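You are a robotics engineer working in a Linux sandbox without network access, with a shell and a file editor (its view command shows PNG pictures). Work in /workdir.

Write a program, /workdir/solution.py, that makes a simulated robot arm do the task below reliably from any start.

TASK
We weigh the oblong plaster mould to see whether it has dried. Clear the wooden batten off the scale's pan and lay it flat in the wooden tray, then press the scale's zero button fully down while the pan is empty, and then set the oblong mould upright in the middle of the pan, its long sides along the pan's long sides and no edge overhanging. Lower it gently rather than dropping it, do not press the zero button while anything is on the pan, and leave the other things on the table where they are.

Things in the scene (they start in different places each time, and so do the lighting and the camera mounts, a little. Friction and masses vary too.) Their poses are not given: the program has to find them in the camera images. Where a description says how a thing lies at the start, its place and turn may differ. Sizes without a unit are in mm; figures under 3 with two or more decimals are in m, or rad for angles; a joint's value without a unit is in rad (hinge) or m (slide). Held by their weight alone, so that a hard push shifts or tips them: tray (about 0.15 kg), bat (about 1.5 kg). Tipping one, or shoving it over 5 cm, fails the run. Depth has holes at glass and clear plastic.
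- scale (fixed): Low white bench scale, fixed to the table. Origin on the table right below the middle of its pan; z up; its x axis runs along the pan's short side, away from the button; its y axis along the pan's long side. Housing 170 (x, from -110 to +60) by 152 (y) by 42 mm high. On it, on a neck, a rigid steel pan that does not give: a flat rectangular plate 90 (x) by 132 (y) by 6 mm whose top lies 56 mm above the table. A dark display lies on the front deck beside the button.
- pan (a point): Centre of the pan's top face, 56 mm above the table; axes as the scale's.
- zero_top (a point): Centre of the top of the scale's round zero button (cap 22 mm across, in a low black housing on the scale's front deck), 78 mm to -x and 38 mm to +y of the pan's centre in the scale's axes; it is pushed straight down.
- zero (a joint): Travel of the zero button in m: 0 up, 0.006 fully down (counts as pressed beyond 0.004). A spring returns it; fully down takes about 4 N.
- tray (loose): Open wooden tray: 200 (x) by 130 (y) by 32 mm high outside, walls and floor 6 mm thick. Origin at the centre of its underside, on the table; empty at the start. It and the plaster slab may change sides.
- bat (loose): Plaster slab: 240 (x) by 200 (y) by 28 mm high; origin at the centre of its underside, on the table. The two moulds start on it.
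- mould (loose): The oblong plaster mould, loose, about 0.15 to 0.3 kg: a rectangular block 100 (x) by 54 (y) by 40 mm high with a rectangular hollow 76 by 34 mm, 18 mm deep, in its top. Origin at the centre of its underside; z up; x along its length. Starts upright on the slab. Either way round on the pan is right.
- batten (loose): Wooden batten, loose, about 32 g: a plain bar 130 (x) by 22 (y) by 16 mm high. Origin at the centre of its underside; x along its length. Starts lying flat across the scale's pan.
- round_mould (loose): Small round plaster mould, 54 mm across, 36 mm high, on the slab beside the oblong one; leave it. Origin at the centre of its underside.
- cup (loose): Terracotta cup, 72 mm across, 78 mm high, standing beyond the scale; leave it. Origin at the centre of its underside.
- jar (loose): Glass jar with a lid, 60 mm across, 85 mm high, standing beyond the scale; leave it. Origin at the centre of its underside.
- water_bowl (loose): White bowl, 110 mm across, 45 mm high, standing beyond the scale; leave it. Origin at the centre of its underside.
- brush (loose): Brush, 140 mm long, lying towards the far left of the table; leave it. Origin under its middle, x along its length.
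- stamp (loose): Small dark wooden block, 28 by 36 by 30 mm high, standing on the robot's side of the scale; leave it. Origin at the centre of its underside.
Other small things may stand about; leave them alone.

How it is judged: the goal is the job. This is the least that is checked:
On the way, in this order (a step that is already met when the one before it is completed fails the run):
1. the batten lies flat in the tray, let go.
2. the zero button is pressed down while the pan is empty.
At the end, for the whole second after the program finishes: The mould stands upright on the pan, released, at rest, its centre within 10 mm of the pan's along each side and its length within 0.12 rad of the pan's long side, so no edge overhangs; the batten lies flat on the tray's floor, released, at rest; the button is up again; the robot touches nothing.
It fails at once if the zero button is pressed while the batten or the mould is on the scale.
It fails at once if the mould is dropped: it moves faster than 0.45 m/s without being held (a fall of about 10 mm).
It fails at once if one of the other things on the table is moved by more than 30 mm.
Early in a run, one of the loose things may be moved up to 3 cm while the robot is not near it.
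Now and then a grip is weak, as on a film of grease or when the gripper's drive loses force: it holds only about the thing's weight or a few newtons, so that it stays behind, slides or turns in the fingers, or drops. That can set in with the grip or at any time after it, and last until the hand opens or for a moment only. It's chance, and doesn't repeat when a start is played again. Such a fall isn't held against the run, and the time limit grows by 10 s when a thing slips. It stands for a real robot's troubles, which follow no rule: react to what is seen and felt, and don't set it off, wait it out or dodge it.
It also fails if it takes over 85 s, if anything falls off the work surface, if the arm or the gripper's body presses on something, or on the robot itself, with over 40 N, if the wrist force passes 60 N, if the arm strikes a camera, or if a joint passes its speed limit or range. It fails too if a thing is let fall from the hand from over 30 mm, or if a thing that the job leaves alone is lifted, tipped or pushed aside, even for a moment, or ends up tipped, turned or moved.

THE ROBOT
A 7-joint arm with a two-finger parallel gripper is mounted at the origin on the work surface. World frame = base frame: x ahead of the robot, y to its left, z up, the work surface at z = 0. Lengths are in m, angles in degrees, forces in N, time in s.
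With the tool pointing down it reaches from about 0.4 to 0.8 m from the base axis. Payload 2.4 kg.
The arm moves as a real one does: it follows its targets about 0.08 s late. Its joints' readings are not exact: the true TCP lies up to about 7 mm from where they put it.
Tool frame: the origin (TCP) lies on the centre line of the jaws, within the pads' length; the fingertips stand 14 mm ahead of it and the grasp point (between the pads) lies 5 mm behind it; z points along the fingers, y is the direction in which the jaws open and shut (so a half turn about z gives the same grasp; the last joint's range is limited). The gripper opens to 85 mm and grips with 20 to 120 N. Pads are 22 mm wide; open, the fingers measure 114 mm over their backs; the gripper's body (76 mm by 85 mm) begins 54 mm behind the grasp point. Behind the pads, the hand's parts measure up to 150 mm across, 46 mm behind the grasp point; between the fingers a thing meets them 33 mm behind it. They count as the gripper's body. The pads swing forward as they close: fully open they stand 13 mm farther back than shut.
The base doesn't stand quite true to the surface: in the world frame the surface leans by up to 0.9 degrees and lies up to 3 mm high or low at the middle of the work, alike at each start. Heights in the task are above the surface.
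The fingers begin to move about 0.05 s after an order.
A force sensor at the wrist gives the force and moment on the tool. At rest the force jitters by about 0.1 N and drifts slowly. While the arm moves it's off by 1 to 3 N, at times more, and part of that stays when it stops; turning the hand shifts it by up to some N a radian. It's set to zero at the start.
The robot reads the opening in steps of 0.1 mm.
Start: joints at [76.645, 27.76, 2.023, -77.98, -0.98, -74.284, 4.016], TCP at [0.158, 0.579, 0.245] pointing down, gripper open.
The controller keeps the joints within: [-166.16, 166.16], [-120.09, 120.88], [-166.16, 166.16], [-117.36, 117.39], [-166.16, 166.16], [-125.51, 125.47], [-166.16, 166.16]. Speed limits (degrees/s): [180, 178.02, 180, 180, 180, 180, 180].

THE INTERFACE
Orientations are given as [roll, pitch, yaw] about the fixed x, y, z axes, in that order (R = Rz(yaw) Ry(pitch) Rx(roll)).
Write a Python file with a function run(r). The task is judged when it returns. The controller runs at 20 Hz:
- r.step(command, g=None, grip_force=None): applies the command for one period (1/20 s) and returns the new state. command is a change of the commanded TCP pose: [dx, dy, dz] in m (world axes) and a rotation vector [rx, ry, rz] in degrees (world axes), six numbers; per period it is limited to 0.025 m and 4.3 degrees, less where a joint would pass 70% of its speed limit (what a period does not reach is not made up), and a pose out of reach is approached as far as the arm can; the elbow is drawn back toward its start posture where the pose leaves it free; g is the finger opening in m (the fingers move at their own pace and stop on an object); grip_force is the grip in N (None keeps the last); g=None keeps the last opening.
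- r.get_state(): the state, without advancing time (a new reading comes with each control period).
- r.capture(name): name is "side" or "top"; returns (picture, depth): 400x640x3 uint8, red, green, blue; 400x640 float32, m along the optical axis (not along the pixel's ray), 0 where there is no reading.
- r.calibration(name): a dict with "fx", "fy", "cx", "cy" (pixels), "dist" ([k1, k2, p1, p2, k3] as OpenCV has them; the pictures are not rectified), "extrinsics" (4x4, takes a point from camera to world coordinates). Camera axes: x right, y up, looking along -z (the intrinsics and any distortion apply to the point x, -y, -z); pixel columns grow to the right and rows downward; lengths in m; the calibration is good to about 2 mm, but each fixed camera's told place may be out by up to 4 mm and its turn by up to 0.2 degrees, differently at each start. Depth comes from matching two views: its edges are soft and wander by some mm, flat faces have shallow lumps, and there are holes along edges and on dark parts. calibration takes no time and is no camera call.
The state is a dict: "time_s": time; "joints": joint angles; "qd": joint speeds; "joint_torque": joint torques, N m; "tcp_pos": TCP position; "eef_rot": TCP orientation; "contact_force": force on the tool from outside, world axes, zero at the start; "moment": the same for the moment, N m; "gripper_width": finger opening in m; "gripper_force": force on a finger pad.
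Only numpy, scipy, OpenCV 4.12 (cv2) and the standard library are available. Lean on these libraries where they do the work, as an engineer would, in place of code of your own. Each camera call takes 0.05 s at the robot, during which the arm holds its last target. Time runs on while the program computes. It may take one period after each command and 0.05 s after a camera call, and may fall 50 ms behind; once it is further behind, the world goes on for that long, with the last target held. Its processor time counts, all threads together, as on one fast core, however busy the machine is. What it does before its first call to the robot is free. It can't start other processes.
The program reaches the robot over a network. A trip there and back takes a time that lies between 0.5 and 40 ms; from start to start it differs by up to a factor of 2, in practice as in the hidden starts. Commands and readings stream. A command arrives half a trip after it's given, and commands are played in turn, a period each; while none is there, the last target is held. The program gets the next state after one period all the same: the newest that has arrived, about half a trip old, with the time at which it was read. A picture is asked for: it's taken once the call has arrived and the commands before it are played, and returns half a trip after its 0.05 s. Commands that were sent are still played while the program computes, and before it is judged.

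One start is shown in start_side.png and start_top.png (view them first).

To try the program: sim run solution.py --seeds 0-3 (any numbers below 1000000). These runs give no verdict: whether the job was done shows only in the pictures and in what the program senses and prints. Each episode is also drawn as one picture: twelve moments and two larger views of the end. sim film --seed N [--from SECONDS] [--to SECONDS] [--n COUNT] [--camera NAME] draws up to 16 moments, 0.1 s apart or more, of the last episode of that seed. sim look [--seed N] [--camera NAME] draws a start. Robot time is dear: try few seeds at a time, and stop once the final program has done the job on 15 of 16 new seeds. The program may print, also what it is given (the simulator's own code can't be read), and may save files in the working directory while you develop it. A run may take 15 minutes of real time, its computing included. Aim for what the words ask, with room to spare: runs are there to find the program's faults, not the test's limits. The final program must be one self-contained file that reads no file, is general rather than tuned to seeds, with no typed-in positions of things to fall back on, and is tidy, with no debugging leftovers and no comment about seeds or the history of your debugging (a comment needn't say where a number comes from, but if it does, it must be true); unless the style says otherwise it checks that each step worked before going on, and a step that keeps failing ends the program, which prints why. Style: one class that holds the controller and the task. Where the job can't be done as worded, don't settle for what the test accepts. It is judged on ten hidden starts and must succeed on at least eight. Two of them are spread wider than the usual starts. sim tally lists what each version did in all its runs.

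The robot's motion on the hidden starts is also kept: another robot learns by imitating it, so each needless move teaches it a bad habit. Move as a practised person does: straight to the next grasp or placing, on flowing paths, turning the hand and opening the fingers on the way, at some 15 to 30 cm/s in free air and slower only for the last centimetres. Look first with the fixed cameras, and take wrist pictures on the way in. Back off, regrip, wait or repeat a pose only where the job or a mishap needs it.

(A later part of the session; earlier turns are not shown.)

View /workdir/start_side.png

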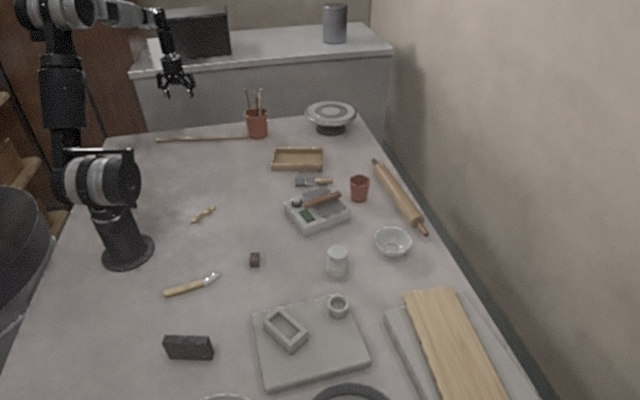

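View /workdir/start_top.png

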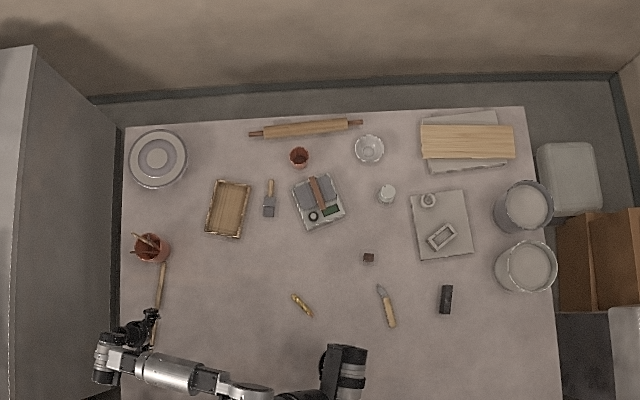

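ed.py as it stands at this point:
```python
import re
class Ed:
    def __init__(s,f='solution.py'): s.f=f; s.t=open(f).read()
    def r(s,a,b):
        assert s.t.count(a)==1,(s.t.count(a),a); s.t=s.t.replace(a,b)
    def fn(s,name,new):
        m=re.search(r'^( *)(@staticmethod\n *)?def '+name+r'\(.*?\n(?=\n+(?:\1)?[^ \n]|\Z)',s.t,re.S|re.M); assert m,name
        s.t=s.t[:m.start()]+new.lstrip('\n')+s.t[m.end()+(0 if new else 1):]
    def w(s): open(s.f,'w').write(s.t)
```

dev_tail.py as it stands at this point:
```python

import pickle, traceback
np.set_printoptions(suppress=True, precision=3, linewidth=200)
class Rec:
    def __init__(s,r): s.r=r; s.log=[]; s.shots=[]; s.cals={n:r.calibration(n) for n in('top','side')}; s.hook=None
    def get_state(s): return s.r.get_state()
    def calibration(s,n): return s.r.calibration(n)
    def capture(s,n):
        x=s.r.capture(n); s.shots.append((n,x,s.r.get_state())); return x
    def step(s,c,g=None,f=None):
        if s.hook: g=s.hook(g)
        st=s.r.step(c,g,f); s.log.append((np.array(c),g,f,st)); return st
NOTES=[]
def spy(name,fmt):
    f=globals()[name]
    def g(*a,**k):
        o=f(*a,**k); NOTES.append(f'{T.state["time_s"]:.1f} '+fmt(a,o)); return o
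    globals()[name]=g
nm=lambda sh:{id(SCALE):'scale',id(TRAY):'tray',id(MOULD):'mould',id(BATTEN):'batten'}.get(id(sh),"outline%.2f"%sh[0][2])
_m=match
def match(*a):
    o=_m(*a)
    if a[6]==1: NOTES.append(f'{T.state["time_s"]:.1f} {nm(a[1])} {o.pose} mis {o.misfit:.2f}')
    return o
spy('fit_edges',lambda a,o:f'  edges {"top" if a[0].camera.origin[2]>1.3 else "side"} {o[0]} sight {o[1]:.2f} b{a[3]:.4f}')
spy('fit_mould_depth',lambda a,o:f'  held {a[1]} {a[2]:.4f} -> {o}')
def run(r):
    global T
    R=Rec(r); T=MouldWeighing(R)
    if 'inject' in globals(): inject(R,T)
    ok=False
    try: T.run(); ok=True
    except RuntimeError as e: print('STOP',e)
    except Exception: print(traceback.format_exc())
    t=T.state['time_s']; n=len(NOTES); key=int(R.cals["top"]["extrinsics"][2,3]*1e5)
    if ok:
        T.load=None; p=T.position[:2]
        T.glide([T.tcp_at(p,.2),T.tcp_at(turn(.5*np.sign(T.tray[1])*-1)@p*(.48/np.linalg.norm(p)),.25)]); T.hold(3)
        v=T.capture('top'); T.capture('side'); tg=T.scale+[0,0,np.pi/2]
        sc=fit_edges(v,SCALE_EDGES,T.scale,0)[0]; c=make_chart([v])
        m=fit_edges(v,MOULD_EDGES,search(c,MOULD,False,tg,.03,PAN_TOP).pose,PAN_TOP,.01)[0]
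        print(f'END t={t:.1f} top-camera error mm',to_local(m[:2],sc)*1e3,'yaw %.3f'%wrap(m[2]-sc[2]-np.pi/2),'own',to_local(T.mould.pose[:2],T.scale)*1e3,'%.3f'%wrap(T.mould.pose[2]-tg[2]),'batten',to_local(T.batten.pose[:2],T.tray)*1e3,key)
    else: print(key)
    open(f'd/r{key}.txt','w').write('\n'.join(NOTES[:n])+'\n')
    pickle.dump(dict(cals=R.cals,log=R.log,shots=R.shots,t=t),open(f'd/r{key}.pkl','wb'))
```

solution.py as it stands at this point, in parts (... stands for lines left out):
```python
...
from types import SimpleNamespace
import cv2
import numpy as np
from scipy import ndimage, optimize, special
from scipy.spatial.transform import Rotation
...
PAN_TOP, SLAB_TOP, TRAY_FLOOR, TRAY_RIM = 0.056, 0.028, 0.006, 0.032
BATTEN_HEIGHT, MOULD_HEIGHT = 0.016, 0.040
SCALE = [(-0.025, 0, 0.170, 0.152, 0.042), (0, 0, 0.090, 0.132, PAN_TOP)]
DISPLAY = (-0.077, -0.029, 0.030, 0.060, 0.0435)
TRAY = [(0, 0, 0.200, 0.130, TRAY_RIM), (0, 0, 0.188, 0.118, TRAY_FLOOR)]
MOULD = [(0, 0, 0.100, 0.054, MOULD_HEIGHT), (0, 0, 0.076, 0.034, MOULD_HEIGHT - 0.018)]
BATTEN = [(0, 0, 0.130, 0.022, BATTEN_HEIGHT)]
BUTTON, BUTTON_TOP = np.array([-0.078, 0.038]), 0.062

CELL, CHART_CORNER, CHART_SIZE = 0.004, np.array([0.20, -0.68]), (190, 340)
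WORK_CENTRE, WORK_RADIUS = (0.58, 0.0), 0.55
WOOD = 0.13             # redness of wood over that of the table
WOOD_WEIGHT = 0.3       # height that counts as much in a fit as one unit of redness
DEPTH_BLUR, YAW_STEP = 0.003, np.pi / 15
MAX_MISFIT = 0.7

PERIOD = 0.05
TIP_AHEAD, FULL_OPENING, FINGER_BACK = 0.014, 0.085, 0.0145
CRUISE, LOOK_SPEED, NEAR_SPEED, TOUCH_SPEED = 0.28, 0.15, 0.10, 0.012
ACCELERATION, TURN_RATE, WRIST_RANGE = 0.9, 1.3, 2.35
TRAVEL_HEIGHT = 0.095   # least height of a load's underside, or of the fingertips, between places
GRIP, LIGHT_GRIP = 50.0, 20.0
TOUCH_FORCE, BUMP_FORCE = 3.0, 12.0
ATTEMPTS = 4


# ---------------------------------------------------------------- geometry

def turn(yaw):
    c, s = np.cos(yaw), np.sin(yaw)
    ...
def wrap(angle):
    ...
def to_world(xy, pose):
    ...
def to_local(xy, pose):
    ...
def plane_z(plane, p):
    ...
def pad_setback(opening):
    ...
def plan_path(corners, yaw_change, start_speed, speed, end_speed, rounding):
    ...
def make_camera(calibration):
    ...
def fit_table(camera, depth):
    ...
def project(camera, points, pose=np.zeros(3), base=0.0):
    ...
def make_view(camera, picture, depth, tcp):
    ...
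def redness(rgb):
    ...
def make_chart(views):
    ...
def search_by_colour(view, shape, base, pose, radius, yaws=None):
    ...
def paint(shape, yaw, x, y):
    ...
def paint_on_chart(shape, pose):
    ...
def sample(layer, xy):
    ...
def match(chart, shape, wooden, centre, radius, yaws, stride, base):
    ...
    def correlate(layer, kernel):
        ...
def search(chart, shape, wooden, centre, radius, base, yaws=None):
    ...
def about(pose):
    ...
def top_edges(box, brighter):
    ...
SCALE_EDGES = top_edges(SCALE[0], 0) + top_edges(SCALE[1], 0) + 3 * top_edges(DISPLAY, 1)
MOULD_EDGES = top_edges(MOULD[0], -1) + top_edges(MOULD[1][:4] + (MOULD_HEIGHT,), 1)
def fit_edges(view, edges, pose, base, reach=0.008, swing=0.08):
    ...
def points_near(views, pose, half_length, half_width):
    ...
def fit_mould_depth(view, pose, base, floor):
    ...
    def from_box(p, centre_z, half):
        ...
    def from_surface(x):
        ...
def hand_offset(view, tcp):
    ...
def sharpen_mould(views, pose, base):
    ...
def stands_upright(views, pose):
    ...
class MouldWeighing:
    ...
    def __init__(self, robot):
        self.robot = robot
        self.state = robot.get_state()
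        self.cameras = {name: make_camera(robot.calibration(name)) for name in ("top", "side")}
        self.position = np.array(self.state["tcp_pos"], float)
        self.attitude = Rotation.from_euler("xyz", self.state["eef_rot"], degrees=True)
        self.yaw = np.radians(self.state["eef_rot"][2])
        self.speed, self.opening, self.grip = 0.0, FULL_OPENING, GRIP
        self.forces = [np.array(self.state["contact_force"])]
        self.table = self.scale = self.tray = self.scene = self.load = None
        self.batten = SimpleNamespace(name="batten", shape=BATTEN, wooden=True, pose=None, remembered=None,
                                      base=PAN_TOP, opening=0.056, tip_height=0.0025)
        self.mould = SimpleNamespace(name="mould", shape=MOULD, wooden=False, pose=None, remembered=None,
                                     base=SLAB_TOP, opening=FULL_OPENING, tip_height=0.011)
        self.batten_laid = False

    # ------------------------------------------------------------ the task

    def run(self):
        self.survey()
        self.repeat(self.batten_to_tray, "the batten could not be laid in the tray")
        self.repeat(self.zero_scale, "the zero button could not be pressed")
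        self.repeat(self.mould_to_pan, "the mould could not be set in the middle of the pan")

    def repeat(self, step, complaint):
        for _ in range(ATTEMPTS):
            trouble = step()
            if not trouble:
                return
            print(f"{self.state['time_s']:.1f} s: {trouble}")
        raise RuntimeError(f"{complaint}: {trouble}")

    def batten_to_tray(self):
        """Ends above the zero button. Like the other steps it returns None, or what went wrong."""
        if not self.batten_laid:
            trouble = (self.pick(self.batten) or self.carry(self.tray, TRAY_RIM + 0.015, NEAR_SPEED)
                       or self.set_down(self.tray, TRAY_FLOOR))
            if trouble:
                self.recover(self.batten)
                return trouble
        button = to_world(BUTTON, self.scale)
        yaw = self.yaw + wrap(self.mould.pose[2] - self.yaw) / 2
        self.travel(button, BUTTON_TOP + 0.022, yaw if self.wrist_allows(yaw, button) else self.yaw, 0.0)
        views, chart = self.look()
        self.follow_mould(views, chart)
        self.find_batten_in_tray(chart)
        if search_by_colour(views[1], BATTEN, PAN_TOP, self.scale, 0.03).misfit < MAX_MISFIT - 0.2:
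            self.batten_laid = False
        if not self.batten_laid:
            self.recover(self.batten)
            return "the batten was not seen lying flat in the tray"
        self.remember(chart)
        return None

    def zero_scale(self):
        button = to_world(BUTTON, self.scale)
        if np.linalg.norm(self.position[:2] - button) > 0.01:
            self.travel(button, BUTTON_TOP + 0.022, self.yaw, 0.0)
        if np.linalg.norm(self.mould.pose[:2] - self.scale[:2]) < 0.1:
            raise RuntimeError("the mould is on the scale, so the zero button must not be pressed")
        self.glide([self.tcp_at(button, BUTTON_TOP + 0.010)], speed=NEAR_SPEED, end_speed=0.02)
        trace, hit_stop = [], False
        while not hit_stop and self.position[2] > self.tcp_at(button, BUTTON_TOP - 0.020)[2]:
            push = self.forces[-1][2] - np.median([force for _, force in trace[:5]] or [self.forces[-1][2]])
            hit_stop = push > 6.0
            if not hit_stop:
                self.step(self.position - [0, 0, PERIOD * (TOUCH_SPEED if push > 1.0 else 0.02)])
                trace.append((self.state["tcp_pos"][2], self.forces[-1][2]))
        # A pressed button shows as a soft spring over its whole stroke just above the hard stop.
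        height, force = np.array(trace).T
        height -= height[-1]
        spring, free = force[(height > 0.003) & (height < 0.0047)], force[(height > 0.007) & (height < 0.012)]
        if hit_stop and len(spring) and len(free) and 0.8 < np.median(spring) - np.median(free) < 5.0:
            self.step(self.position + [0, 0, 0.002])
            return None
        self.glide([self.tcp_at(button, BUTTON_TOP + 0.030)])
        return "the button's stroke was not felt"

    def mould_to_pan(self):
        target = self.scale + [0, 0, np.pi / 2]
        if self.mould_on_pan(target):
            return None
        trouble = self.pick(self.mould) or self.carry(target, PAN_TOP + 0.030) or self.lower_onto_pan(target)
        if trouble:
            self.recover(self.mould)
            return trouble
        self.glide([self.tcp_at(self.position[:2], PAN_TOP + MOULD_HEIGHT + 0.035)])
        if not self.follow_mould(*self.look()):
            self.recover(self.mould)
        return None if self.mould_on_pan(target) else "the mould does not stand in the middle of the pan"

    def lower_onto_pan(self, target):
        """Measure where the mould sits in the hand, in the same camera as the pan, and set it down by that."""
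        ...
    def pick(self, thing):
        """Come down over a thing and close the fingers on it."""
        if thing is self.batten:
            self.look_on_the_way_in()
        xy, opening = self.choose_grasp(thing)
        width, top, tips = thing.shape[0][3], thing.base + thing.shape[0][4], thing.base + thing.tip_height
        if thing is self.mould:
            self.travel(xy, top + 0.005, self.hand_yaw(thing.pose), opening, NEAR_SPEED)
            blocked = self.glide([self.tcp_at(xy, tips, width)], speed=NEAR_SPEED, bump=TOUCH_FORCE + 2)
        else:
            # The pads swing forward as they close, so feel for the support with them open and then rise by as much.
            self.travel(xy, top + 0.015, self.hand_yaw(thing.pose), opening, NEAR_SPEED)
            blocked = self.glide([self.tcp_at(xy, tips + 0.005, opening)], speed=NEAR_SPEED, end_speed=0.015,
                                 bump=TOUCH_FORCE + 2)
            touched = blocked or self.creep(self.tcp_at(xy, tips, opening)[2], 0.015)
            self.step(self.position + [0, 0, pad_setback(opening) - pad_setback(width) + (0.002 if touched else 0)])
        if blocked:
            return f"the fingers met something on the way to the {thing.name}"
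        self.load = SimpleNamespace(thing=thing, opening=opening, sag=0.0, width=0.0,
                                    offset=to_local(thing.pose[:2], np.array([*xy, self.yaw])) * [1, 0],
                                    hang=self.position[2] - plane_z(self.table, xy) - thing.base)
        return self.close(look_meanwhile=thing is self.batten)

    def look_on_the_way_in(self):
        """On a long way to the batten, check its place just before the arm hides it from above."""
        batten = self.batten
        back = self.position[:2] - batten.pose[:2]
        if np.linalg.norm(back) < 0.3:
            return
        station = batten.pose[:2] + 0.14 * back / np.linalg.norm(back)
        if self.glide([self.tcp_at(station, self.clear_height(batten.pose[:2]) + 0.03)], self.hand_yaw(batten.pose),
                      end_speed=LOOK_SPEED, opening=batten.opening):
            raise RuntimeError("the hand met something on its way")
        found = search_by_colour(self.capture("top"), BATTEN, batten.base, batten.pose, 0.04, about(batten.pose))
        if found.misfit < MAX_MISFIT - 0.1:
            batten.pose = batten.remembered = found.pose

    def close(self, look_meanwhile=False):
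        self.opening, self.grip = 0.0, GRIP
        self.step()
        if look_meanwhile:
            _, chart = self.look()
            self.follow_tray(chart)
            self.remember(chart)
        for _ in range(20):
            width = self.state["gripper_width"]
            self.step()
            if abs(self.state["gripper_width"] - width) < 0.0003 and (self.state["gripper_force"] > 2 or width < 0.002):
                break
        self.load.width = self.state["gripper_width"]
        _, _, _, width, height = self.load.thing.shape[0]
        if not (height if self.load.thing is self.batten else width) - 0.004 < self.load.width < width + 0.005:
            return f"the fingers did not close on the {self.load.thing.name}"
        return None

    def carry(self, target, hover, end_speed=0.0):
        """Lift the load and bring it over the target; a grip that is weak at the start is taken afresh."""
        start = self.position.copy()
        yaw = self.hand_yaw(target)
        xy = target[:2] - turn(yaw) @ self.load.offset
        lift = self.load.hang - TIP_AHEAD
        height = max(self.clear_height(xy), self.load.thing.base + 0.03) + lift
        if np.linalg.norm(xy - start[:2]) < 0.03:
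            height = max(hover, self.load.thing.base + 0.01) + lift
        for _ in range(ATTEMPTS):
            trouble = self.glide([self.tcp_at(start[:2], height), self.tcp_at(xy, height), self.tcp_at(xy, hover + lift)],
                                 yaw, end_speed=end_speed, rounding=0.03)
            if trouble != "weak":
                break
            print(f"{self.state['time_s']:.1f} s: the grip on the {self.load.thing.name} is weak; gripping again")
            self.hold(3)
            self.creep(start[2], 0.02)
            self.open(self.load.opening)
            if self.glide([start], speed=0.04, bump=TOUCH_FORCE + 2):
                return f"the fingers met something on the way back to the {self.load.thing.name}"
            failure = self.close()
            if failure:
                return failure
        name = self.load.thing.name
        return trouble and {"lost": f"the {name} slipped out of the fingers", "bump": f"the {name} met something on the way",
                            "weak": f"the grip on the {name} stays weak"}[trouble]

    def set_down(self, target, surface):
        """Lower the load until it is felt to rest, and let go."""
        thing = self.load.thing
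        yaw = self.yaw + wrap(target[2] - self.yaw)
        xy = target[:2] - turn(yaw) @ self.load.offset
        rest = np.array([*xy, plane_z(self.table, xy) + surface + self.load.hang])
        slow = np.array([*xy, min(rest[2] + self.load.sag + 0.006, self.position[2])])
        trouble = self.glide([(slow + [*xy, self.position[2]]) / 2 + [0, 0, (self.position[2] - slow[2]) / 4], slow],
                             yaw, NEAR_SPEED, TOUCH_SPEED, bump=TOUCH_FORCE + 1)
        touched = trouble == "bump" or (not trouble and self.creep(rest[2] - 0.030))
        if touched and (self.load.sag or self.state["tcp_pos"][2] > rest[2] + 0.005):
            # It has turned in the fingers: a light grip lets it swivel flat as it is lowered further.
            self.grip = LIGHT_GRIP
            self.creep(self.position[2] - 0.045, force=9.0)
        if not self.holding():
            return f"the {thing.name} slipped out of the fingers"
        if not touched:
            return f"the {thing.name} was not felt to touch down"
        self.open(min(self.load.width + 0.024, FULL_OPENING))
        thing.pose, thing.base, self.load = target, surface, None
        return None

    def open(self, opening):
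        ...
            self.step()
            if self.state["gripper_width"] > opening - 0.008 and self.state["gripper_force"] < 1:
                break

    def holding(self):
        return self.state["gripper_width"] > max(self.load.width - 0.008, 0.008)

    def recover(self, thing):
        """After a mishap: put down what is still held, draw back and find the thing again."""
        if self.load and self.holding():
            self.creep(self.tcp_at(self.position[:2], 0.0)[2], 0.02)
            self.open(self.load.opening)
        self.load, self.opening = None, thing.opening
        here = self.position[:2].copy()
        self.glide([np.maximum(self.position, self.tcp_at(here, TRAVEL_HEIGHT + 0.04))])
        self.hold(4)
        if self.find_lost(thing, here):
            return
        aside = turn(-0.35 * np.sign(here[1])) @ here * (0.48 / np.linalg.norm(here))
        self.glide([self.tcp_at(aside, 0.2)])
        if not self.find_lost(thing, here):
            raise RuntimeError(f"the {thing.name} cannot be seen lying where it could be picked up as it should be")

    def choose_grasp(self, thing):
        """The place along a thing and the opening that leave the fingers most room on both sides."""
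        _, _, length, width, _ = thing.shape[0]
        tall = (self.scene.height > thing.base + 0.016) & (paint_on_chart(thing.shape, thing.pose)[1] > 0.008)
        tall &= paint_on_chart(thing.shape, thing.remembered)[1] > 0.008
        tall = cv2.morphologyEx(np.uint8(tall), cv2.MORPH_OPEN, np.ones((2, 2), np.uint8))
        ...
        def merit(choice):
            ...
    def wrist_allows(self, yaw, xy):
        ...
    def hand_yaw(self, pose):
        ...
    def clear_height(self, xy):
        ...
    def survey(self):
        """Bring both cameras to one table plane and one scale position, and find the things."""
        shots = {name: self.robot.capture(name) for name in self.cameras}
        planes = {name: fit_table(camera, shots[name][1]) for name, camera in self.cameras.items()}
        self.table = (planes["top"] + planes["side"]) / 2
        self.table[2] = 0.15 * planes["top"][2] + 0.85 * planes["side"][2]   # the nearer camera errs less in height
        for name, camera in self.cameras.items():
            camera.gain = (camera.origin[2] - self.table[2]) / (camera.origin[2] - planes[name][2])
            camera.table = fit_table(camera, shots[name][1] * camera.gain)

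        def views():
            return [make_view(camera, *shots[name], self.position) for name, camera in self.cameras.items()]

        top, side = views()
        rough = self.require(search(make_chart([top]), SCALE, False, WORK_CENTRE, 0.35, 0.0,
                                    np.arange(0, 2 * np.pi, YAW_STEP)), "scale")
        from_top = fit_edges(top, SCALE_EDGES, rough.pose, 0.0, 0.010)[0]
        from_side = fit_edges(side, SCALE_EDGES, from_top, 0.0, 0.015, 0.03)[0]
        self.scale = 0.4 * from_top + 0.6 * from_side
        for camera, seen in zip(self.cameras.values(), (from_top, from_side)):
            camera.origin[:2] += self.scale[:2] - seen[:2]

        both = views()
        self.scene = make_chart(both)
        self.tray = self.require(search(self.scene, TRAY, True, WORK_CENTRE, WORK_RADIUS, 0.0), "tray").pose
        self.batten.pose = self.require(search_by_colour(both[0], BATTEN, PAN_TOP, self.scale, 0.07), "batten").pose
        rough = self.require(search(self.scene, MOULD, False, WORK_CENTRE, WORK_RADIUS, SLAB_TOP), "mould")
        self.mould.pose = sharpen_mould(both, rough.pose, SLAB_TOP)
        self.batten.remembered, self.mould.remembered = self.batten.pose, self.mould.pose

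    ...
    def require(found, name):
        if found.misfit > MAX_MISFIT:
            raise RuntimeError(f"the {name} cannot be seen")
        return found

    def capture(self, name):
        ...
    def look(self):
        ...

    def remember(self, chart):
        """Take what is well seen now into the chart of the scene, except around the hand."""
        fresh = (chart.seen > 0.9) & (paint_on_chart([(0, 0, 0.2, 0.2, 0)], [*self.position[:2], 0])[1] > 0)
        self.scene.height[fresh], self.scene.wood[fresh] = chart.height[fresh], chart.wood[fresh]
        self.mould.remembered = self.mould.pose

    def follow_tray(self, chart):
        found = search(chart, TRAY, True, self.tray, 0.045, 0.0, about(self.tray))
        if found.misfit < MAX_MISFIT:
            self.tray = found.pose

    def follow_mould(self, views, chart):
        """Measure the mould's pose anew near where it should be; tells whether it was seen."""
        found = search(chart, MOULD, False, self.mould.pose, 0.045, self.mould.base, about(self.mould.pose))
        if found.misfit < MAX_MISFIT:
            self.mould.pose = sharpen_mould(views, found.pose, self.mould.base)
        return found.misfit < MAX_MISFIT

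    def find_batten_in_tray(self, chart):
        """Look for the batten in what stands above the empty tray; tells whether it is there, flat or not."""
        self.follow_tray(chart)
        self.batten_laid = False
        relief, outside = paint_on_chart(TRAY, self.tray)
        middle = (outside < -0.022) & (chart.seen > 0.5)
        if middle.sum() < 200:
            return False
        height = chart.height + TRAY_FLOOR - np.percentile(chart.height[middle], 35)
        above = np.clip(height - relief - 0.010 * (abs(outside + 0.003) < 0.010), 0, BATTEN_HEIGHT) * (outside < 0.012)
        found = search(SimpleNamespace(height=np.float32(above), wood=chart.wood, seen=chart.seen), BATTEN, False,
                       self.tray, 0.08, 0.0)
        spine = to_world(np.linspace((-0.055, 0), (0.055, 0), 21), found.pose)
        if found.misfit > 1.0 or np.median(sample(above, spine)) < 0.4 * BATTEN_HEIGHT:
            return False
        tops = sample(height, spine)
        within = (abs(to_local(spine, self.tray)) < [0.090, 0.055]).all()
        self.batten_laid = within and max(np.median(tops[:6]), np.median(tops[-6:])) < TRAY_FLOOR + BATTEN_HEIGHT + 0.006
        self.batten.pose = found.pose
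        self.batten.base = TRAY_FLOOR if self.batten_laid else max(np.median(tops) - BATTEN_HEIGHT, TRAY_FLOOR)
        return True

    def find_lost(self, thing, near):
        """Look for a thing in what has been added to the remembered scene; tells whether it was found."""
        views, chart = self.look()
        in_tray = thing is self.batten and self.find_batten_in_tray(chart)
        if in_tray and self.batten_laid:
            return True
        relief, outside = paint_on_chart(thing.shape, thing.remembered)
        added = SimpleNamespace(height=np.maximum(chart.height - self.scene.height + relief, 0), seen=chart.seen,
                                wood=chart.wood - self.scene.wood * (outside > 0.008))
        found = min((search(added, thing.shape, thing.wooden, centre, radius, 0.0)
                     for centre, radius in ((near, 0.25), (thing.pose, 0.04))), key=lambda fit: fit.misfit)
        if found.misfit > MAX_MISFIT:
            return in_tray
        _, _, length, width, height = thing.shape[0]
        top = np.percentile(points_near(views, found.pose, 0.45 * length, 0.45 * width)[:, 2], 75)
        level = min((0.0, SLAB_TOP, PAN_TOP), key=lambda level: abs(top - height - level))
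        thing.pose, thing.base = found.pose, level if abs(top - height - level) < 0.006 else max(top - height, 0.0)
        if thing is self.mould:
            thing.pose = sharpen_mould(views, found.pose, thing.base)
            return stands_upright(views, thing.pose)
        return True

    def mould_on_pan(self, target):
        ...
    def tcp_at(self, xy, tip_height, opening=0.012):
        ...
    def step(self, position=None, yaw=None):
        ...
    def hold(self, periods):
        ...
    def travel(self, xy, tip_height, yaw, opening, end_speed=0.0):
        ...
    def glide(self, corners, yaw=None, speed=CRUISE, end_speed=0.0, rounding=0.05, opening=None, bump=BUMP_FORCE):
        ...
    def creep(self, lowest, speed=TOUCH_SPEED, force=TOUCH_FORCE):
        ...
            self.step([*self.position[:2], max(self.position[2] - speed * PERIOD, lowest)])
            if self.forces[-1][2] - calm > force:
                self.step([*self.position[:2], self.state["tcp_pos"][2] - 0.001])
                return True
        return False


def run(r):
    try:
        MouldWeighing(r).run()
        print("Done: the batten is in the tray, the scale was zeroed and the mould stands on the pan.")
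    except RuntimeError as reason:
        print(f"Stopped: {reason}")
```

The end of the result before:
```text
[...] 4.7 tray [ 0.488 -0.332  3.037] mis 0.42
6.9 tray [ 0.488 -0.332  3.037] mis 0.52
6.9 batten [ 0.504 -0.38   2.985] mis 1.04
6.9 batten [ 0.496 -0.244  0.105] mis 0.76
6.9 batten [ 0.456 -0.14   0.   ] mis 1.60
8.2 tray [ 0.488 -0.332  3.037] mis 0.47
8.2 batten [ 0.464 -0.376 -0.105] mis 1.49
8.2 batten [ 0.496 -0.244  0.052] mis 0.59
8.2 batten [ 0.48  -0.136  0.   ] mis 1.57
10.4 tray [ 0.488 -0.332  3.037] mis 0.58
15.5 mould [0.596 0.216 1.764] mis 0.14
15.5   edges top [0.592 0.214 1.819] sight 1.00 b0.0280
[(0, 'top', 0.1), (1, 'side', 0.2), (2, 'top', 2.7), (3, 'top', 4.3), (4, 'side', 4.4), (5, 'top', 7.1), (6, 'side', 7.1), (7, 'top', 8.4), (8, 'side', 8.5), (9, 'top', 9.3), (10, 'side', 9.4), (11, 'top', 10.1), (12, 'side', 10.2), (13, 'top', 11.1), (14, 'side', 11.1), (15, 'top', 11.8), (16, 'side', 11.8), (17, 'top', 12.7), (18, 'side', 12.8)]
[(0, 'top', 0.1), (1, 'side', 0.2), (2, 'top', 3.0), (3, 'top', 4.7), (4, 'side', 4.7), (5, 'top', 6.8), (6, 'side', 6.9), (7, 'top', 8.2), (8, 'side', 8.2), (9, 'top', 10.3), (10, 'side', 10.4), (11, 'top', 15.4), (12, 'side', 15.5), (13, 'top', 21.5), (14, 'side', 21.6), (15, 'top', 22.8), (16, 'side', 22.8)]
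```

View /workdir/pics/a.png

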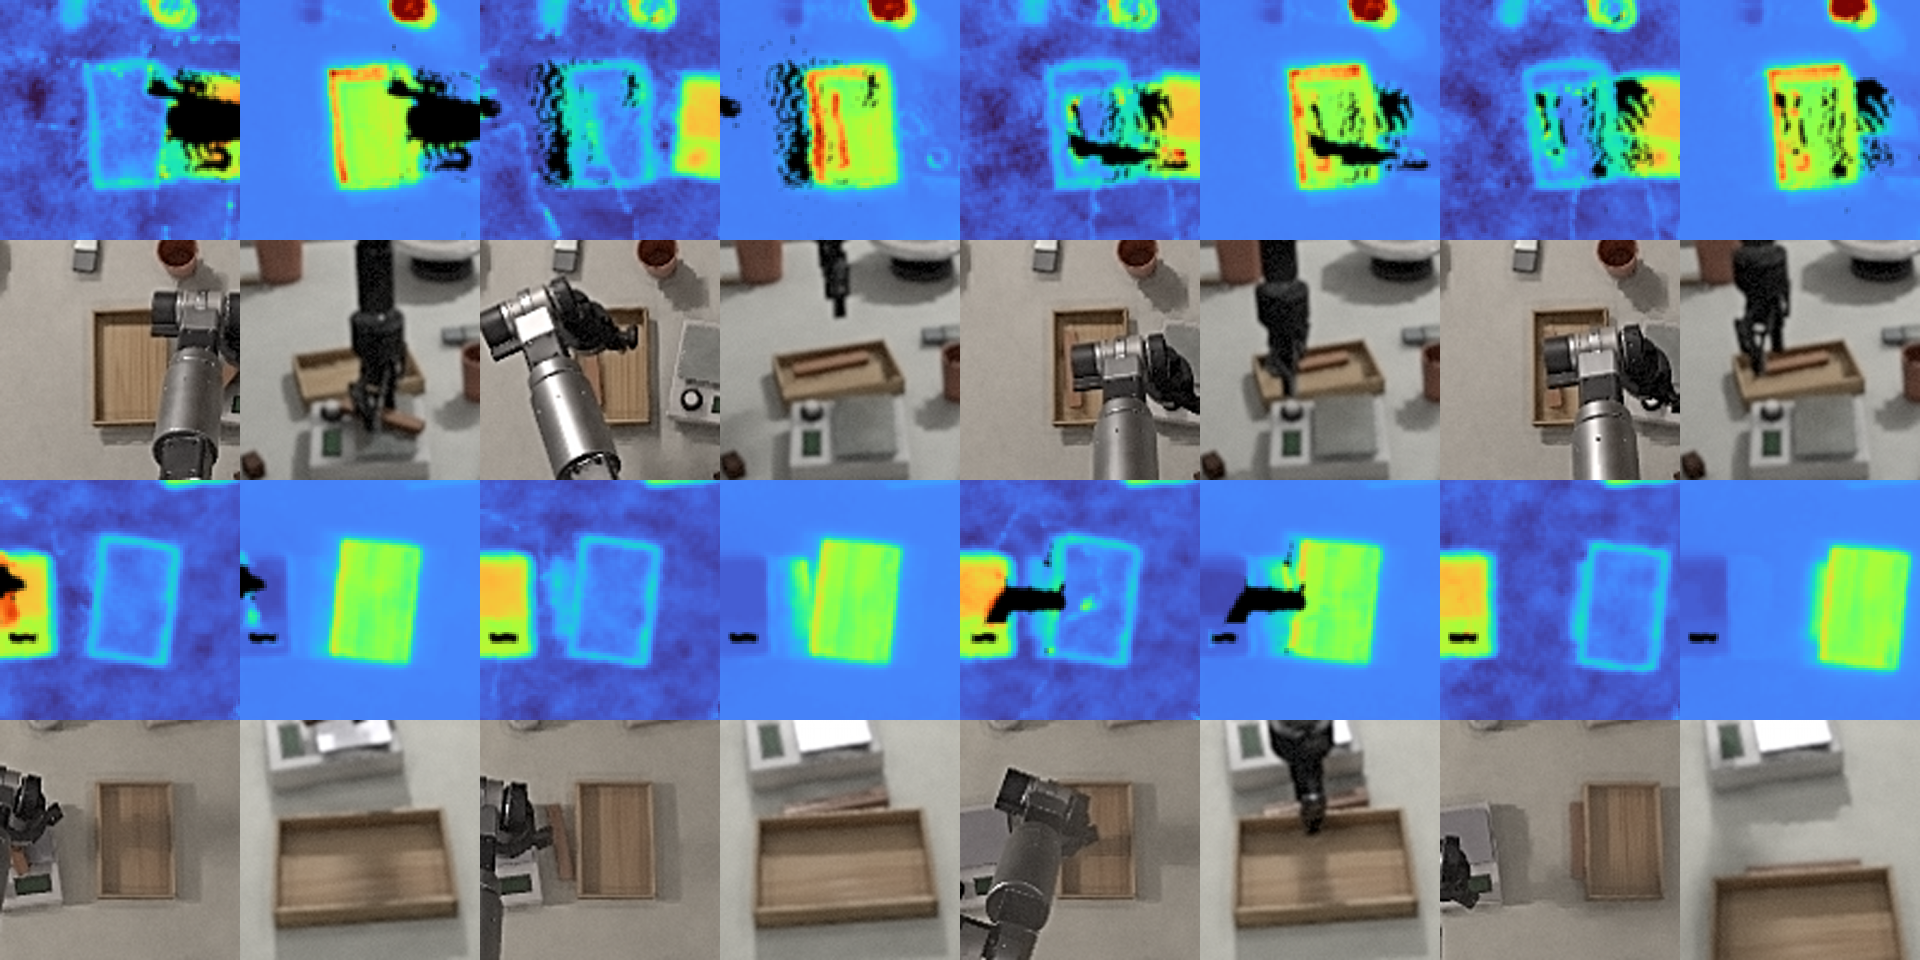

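```bash
cd /workdir; python3 - <<'E'
from ed import Ed
e=Ed()
e.fn("batten_to_tray",'''
    def batten_to_tray(self):
        """Like the other steps this returns None, or what went wrong."""
        trouble = (self.pick(self.batten) or self.carry(self.tray, TRAY_RIM + 0.015, NEAR_SPEED)
                   or self.set_down(self.tray, TRAY_FLOOR))
        if trouble or not self.batten.seated:
            self.recover(self.batten)
        return None if self.batten.seated else trouble or "the batten does not lie flat in the tray"
''')
e.r('''        if np.linalg.norm(self.position[:2] - button) > 0.01:
            self.travel(button, BUTTON_TOP + 0.022, self.yaw, 0.0)
        if np.linalg.norm(self.mould.pose[:2] - self.scale[:2]) < 0.1:
            raise RuntimeError("the mould is on the scale, so the zero button must not be pressed")
''','''        yaw = self.yaw + wrap(self.mould.pose[2] - self.yaw) / 2
        self.travel(button, BUTTON_TOP + 0.022, yaw if self.wrist_allows(yaw, button) else self.yaw, 0.0)
        views, chart = self.look()
        self.follow_mould(views, chart)
        self.remember(chart)
        if (search_by_colour(views[1], BATTEN, PAN_TOP, self.scale, 0.03).misfit < GOOD_FIT
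                or np.linalg.norm(self.mould.pose[:2] - self.scale[:2]) < 0.1):
            raise RuntimeError("the pan is not empty, so the zero button must not be pressed")
''')
e.r("MAX_MISFIT = 0.7","GOOD_FIT, MAX_MISFIT = 0.5, 0.7")
e.r('''pose=None, remembered=None,
                                      base=PAN_TOP,''','''pose=None, seated=False,
                                      base=PAN_TOP,''')
e.r("pose=None, remembered=None,","pose=None, seated=False,")
e.r("\n        self.batten_laid = False\n\n    # ----","\n\n    # ----")
e.t=e.t.replace("self.batten_laid","self.batten.seated")
e.r("batten.pose = batten.remembered = found.pose","batten.pose = found.pose")
e.r("        self.batten.remembered, self.mould.remembered = self.batten.pose, self.mould.pose\n","        self.forget(self.batten)\n        self.forget(self.mould)\n")
e.r("        self.mould.remembered = self.mould.pose\n",'''        self.forget(self.mould)

    def forget(self, thing):
        """Keep a thing that is to be moved out of the chart of the scene."""
        covered = paint_on_chart(thing.shape, thing.pose)[1] < 0.012
        self.scene.height[covered] = np.minimum(self.scene.height[covered], thing.base)
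        self.scene.wood[covered] = 0
''')
e.r('''        if touched and (self.load.sag or self.state["tcp_pos"][2] > rest[2] + 0.005):
''','''        thing.seated = touched and abs(self.state["tcp_pos"][2] - rest[2]) < 0.005
        if touched and (self.load.sag or self.state["tcp_pos"][2] > rest[2] + 0.005):
''')
e.r('"""Lower the load until it is felt to rest, and let go."""','"""Lower the load until it is felt to rest, and let go. It counts as seated if that was at the surface\'s height."""')
e.r("< width + 0.005:","< width + 0.003:")
e.r('''            return f"the fingers did not close on the {self.load.thing.name}"
''','''            return f"the fingers did not close on the {self.load.thing.name}"
        if self.load.width < width - 0.004:
            print("The batten has rolled onto its narrow side and can only be laid down that way.")
''')
e.fn("recover",'''
    def recover(self, thing):
        """After a mishap: put down what is still held, draw back and find the thing again."""
        if self.load and self.load.width and self.holding():
            self.creep(self.tcp_at(self.position[:2], 0.0)[2], 0.02)
            self.open(self.load.opening)
        self.load, self.opening, thing.seated = None, max(self.opening, self.state["gripper_width"]), False
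        here = self.position[:2].copy()
        self.glide([np.maximum(self.position, self.tcp_at(here, TRAVEL_HEIGHT + 0.04))], opening=self.opening)
        self.hold(3)
        if self.find_lost(thing, here, GOOD_FIT):
            return
        aside = turn(0.45) @ here * (0.48 / np.linalg.norm(here))
        self.glide([self.tcp_at(aside, 0.2)], self.yaw if self.wrist_allows(self.yaw, aside) else self.yaw + 0.45)
        if not self.find_lost(thing, here, 1.0):
            raise RuntimeError(f"the {thing.name} is not seen lying the right way up where it could be picked up")
''')
e.r(", opening=self.opening)\n        self.hold(3)",")\n        self.hold(3)")
e.fn("choose_grasp",'''
    def room_around(self, thing):
        """A chart of the distance to whatever a finger beside this thing could land on."""
        tall = self.scene.height > thing.base + 0.016
        tall = cv2.morphologyEx(np.uint8(tall), cv2.MORPH_OPEN, np.ones((2, 2), np.uint8)) > 0
        tall |= paint_on_chart([(*BUTTON, 0.03, 0.03, BUTTON_TOP)], self.scale)[1] < 0
        for box in SCALE:
            if box[4] > thing.base + 0.006:
                tall |= paint_on_chart([box], self.scale)[1] < 0
        if thing.base < TRAY_RIM - 0.006:
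            outside = paint_on_chart(TRAY, self.tray)[1]
            tall |= outside > -0.006 if sample(outside, thing.pose[:2]) < 0 else outside < 0
        return cv2.distanceTransform(np.uint8(~tall), cv2.DIST_L2, 5) * CELL - CELL / 2

    def choose_grasp(self, thing):
        """The place along a thing and the opening that leave the fingers most room, and that room."""
        _, _, length, width, _ = thing.shape[0]
        room = self.room_around(thing)
        choices = []
        for along in length * np.array([0, 0.1, -0.1, 0.2, -0.2]):
            for opening in thing.opening - np.arange(0, 0.021, 0.005):
                fingers = [(along + a, side * (opening / 2 + b))
                           for a in (-0.011, 0, 0.011) for b in (0, FINGER_BACK) for side in (-1, 1)]
                gap = min(sample(room, to_world(fingers, thing.pose)).min(), (opening - width) / 2)
                choices.append((gap - 0.12 * abs(along), to_world([along, 0], thing.pose), opening, gap))
        return max(choices, key=lambda choice: choice[0])[1:]

    def drag_clear(self, thing):
        """Draw a thing that has fallen against something away from it, under the shut fingertips."""
        _, _, length, width, height = thing.shape[0]
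        room = self.room_around(thing)

        def room_after(shift):
            outline = [(a * length / 2, b * width / 2) for a in (-1, 0, 1) for b in (-1, 1)]
            fingers = [(0, side * (thing.opening / 2 + FINGER_BACK)) for side in (-1, 1)]
            return sample(room, to_world(outline + fingers, thing.pose) + shift).min()

        shift = max((0.04 * turn(thing.pose[2] + k * np.pi / 4)[:, 0] for k in range(8)), key=room_after)
        if room_after(shift) < MIN_GAP:
            return f"there is no room for the fingers beside the {thing.name}"
        self.travel(thing.pose[:2], thing.base + height + 0.012, self.hand_yaw(thing.pose), 0.0)
        self.creep(self.tcp_at(thing.pose, thing.base)[2])
        calm = min(force[2] for force in self.forces)
        for _ in range(20):
            lift = np.clip(3e-5 * (self.forces[-1][2] - calm - 6.0), -0.0002, 0.001)
            self.step(self.position + [*shift / 20, lift])
            if np.linalg.norm(self.forces[-1]) > 2 * BUMP_FORCE:
                break
        return f"the {thing.name} had to be drawn clear to make room for the fingers"
''')
e.r("ATTEMPTS = 4","MIN_GAP = 0.004         # least room beside a finger for a grasp\nATTEMPTS = 5")
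e.r('''        xy, opening = self.choose_grasp(thing)
''','''        xy, opening, gap = self.choose_grasp(thing)
        if gap < MIN_GAP:
            return self.drag_clear(thing)
        speed = NEAR_SPEED if gap > 0.011 else 0.025
''')
e.t=e.t.replace("opening, NEAR_SPEED)","opening, speed)").replace("width)], speed=NEAR_SPEED,","width)], speed=speed,").replace("opening)], speed=NEAR_SPEED, end_speed=0.015,\n                                 bump","opening)], speed=speed, end_speed=0.015, bump")
e.r("self.travel(xy, top + 0.005, self.hand_yaw(thing.pose), opening, speed)","self.travel(xy, max(top, self.highest_near(xy) - 0.005) + 0.005, self.hand_yaw(thing.pose), opening, speed)".replace("max(top, self.highest_near(xy) - 0.005) + 0.005","top + 0.005"))
e.fn("follow_tray",'''
    def follow_tray(self, chart):
        """Measure the tray's pose anew, leaving out the scale that may stand next to it; gives the misfit."""
        apart = paint_on_chart(SCALE, self.scale)[1] > 0.012
        low = SimpleNamespace(height=np.minimum(chart.height, TRAY_RIM), wood=chart.wood, seen=chart.seen * apart)
        found = search(low, TRAY, True, self.tray, 0.04, 0.0, about(self.tray))
        if found.misfit < 1.0:
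            self.tray = found.pose
        return found.misfit
''')
e.r('''        self.follow_tray(chart)
        self.batten.seated = False
''','''        if self.follow_tray(chart) > MAX_MISFIT:
            return False
''')
e.r("if found.misfit > 1.0 or np.median","if found.misfit > limit or np.median")
e.r("def find_batten_in_tray(self, chart):","def find_batten_in_tray(self, chart, limit):")
e.r("def find_lost(self, thing, near):","def find_lost(self, thing, near, limit):")
e.r("self.find_batten_in_tray(chart)","self.find_batten_in_tray(chart, limit)")
e.r('''        relief, outside = paint_on_chart(thing.shape, thing.remembered)
        added = SimpleNamespace(height=np.maximum(chart.height - self.scene.height + relief, 0), seen=chart.seen,
                                wood=chart.wood - self.scene.wood * (outside > 0.008))
''','''        height = np.clip(chart.height - self.scene.height, 0, thing.shape[0][4] + 0.005)
        added = SimpleNamespace(height=height, wood=chart.wood - self.scene.wood, seen=chart.seen)
''')
e.r('''        if found.misfit > MAX_MISFIT:
            return in_tray''','''        if found.misfit > limit:
            return in_tray''')
e.r('''        top = np.percentile(points_near(views, found.pose, 0.45 * length, 0.45 * width)[:, 2], 75)
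''','''        points = points_near(views, found.pose, 0.45 * length, 0.45 * width)
        if len(points) < 30:
            return in_tray
        top = np.percentile(points[:, 2], 75)
''')
e.r('''        if self.mould_on_pan(target):
            return None
        trouble = self.pick''','''        trouble = self.pick''')
e.r('''            self.recover(self.mould)
            return trouble
        self.glide([self.tcp_at(self.position[:2], PAN_TOP + MOULD_HEIGHT + 0.035)])
        if not self.follow_mould(*self.look()):
            self.recover(self.mould)
        return None if self.mould_on_pan(target) else "the''','''            self.recover(self.mould)
        else:
            self.glide([self.tcp_at(self.position[:2], PAN_TOP + MOULD_HEIGHT + 0.035)])
            if not self.follow_mould(*self.look()):
                self.recover(self.mould)
        return None if self.mould_on_pan(target) else trouble or "the''')
e.w()
s=open('dev_tail.py').read()
s=s.replace("def run(r):","""_cg=MouldWeighing.choose_grasp
def cg(s,t):
    o=_cg(s,t); NOTES.append(f'{s.state["time_s"]:.1f} grasp {t.name} base {t.base:.3f} along {to_local(o[0],t.pose)[0]:.3f} open {o[1]:.3f} gap {o[2]:.4f}'); return o
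MouldWeighing.choose_grasp=cg
_op=MouldWeighing.open
def op(s,o):
    if s.load: NOTES.append(f'{s.state["time_s"]:.1f} release {s.load.thing.name} at {s.state["tcp_pos"][2]-plane_z(s.table,s.position)-s.load.hang:.4f} seated {s.load.thing.seated} sag {s.load.sag:.3f}')
    _op(s,o)
MouldWeighing.open=op
def run(r):""")
s=s.replace("turn(.5*np.sign(T.tray[1])*-1)","turn(.6 if T.tray[1]<0 else -.75)")
s=s.replace("        print(f'END","        T.follow_tray(c); T.batten.seated=False; T.find_batten_in_tray(T.look()[1],1.0)\n        print(f'END").replace("T.tray)*1e3,key","T.tray)*1e3,T.batten.seated,key")
open('dev_tail.py','w').write(s)
E
rm d/r1*; cat solution.py dev_tail.py > dev.py; cat dev.py inj.py > devi.py; sim run devi.py --seeds 16,19,20,30-32 | grep -vE "printed"; grep -E "grasp|release" d/r*.txt
```

```text
seed 16: ran (24.96 s, 0.93 s of it while the program computed)
  peaks (forces smoothed over 0.04 s; joint_speed as a share of its limit): {'wrist_N': 15.08, 'joint_speed': 0.25}
      inject drop batten 0.86 t=5.6
      inject drop mould 0.05 t=13.6
    14.8 s: the mould slipped out of the fingers
    END t=20.9 top-camera error mm [0.444 1.1  ] yaw 0.017 own [ 0.069 -0.025] -0.008 batten [-0.633 32.243] True 173206
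seed 19: ran (33.09 s, 1.06 s of it while the program computed)
  peaks (forces smoothed over 0.04 s; joint_speed as a share of its limit): {'wrist_N': 14.62, 'joint_speed': 0.51}
      inject drop batten 0.41 t=5.8
    7.0 s: the batten slipped out of the fingers
      inject drop mould 0.60 t=19.9
    22.6 s: the mould slipped out of the fingers
    END t=29.2 top-camera error mm [ 2.564 -0.17 ] yaw -0.002 own [0.595 0.584] 0.052 batten [-3.995 -0.209] True 173231
seed 20: ran (21.18 s, 1.66 s of it while the program computed)
  peaks (forces smoothed over 0.04 s; joint_speed as a share of its limit): {'wrist_N': 7.42, 'joint_speed': 0.23}
      inject drop batten 0.38 t=5.6
    8.4 s: the batten slipped out of the fingers
    10.2 s: there is no room for the fingers beside the batten
    13.4 s: there is no room for the fingers beside the batten
    16.6 s: there is no room for the fingers beside the batten
    19.7 s: there is no room for the fingers beside the batten
    STOP the batten could not be laid in the tray: there is no room for the fingers beside the batten
    173600
seed 30: ran (27.11 s, 1.27 s of it while the program computed)
  peaks (forces smoothed over 0.04 s; joint_speed as a share of its limit): {'wrist_N': 17.23, 'joint_speed': 0.35}
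      inject drop batten 0.10 t=4.8
      inject drop mould 0.93 t=14.1
    17.0 s: the mould slipped out of the fingers
    END t=23.4 top-camera error mm [-1.111 -0.097] yaw -0.002 own [-0.53  -0.576] -0.036 batten [16.127 37.893] False 171133
seed 31: ran (29.23 s, 0.97 s of it while the program computed)
  peaks (forces smoothed over 0.04 s; joint_speed as a share of its limit): {'wrist_N': 18.2, 'joint_speed': 0.3}
      inject drop batten 0.93 t=6.3
      inject drop mould 0.27 t=16.6
    19.3 s: the mould slipped out of the fingers
    END t=25.2 top-camera error mm [-0.659 -2.184] yaw 0.013 own [-0.137 -0.995] 0.005 batten [12.146 29.874] True 173577
seed 32: ran (18.87 s, 0.75 s of it while the program computed)
  peaks (forces smoothed over 0.04 s; joint_speed as a share of its limit): {'wrist_N': 14.29, 'joint_speed': 0.34}
      inject drop batten 0.79 t=5.9
      inject drop mould 0.24 t=14.9
    STOP the mould is not seen lying the right way up where it could be picked up
    171897
seed 16 drawn, picture: /workdir/pics/film_48_16.png
seed 19 drawn, picture: /workdir/pics/film_48_19.png
seed 20 drawn, picture: /workdir/pics/film_48_20.png
seed 30 drawn, picture: /workdir/pics/film_48_30.png
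seed 31 drawn, picture: /workdir/pics/film_48_31.png
seed 32 drawn, picture: /workdir/pics/film_48_32.png
6 run
d/r171133.txt:2.3 grasp batten base 0.056 along 0.000 open 0.056 gap 0.0170
d/r171133.txt:8.9 grasp mould base 0.028 along 0.000 open 0.085 gap 0.0155
d/r171133.txt:17.0 grasp mould base 0.056 along 0.000 open 0.085 gap 0.0155
d/r171133.txt:20.4 release mould at 0.0662 seated False sag 0.000
d/r171897.txt:2.3 grasp batten base 0.056 along 0.000 open 0.056 gap 0.0170
d/r171897.txt:12.0 grasp mould base 0.028 along -0.010 open 0.085 gap 0.0155
d/r173206.txt:2.7 grasp batten base 0.056 along 0.000 open 0.056 gap 0.0170
d/r173206.txt:9.8 grasp mould base 0.028 along 0.000 open 0.085 gap 0.0155
d/r173206.txt:14.8 grasp mould base 0.028 along 0.000 open 0.085 gap 0.0155
d/r173206.txt:20.0 release mould at 0.0574 seated True sag 0.000
d/r173231.txt:2.8 grasp batten base 0.056 along 0.000 open 0.056 gap 0.0170
d/r173231.txt:7.0 grasp batten base 0.000 along 0.000 open 0.056 gap 0.0170
d/r173231.txt:12.0 release batten at 0.0066 seated True sag 0.000
d/r173231.txt:16.2 grasp mould base 0.028 along 0.000 open 0.085 gap 0.0155
d/r173231.txt:22.6 grasp mould base 0.000 along 0.020 open 0.085 gap 0.0155
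d/r173231.txt:28.3 release mould at 0.0580 seated True sag 0.000
d/r173577.txt:2.8 grasp batten base 0.056 along 0.000 open 0.056 gap 0.0170
d/r173577.txt:13.3 grasp mould base 0.028 along 0.000 open 0.085 gap 0.0155
d/r173577.txt:19.3 grasp mould base 0.028 along 0.000 open 0.085 gap 0.0155
d/r173577.txt:24.3 release mould at 0.0565 seated True sag 0.000
d/r173600.txt:3.0 grasp batten base 0.056 along 0.000 open 0.056 gap 0.0170
d/r173600.txt:8.4 grasp batten base 0.000 along 0.000 open 0.056 gap -0.0020
d/r173600.txt:11.5 grasp batten base 0.000 along 0.000 open 0.056 gap -0.0020
d/r173600.txt:14.7 grasp batten base 0.000 along 0.000 open 0.056 gap -0.0020
d/r173600.txt:17.8 grasp batten base 0.000 along 0.000 open 0.056 gap -0.0020
```

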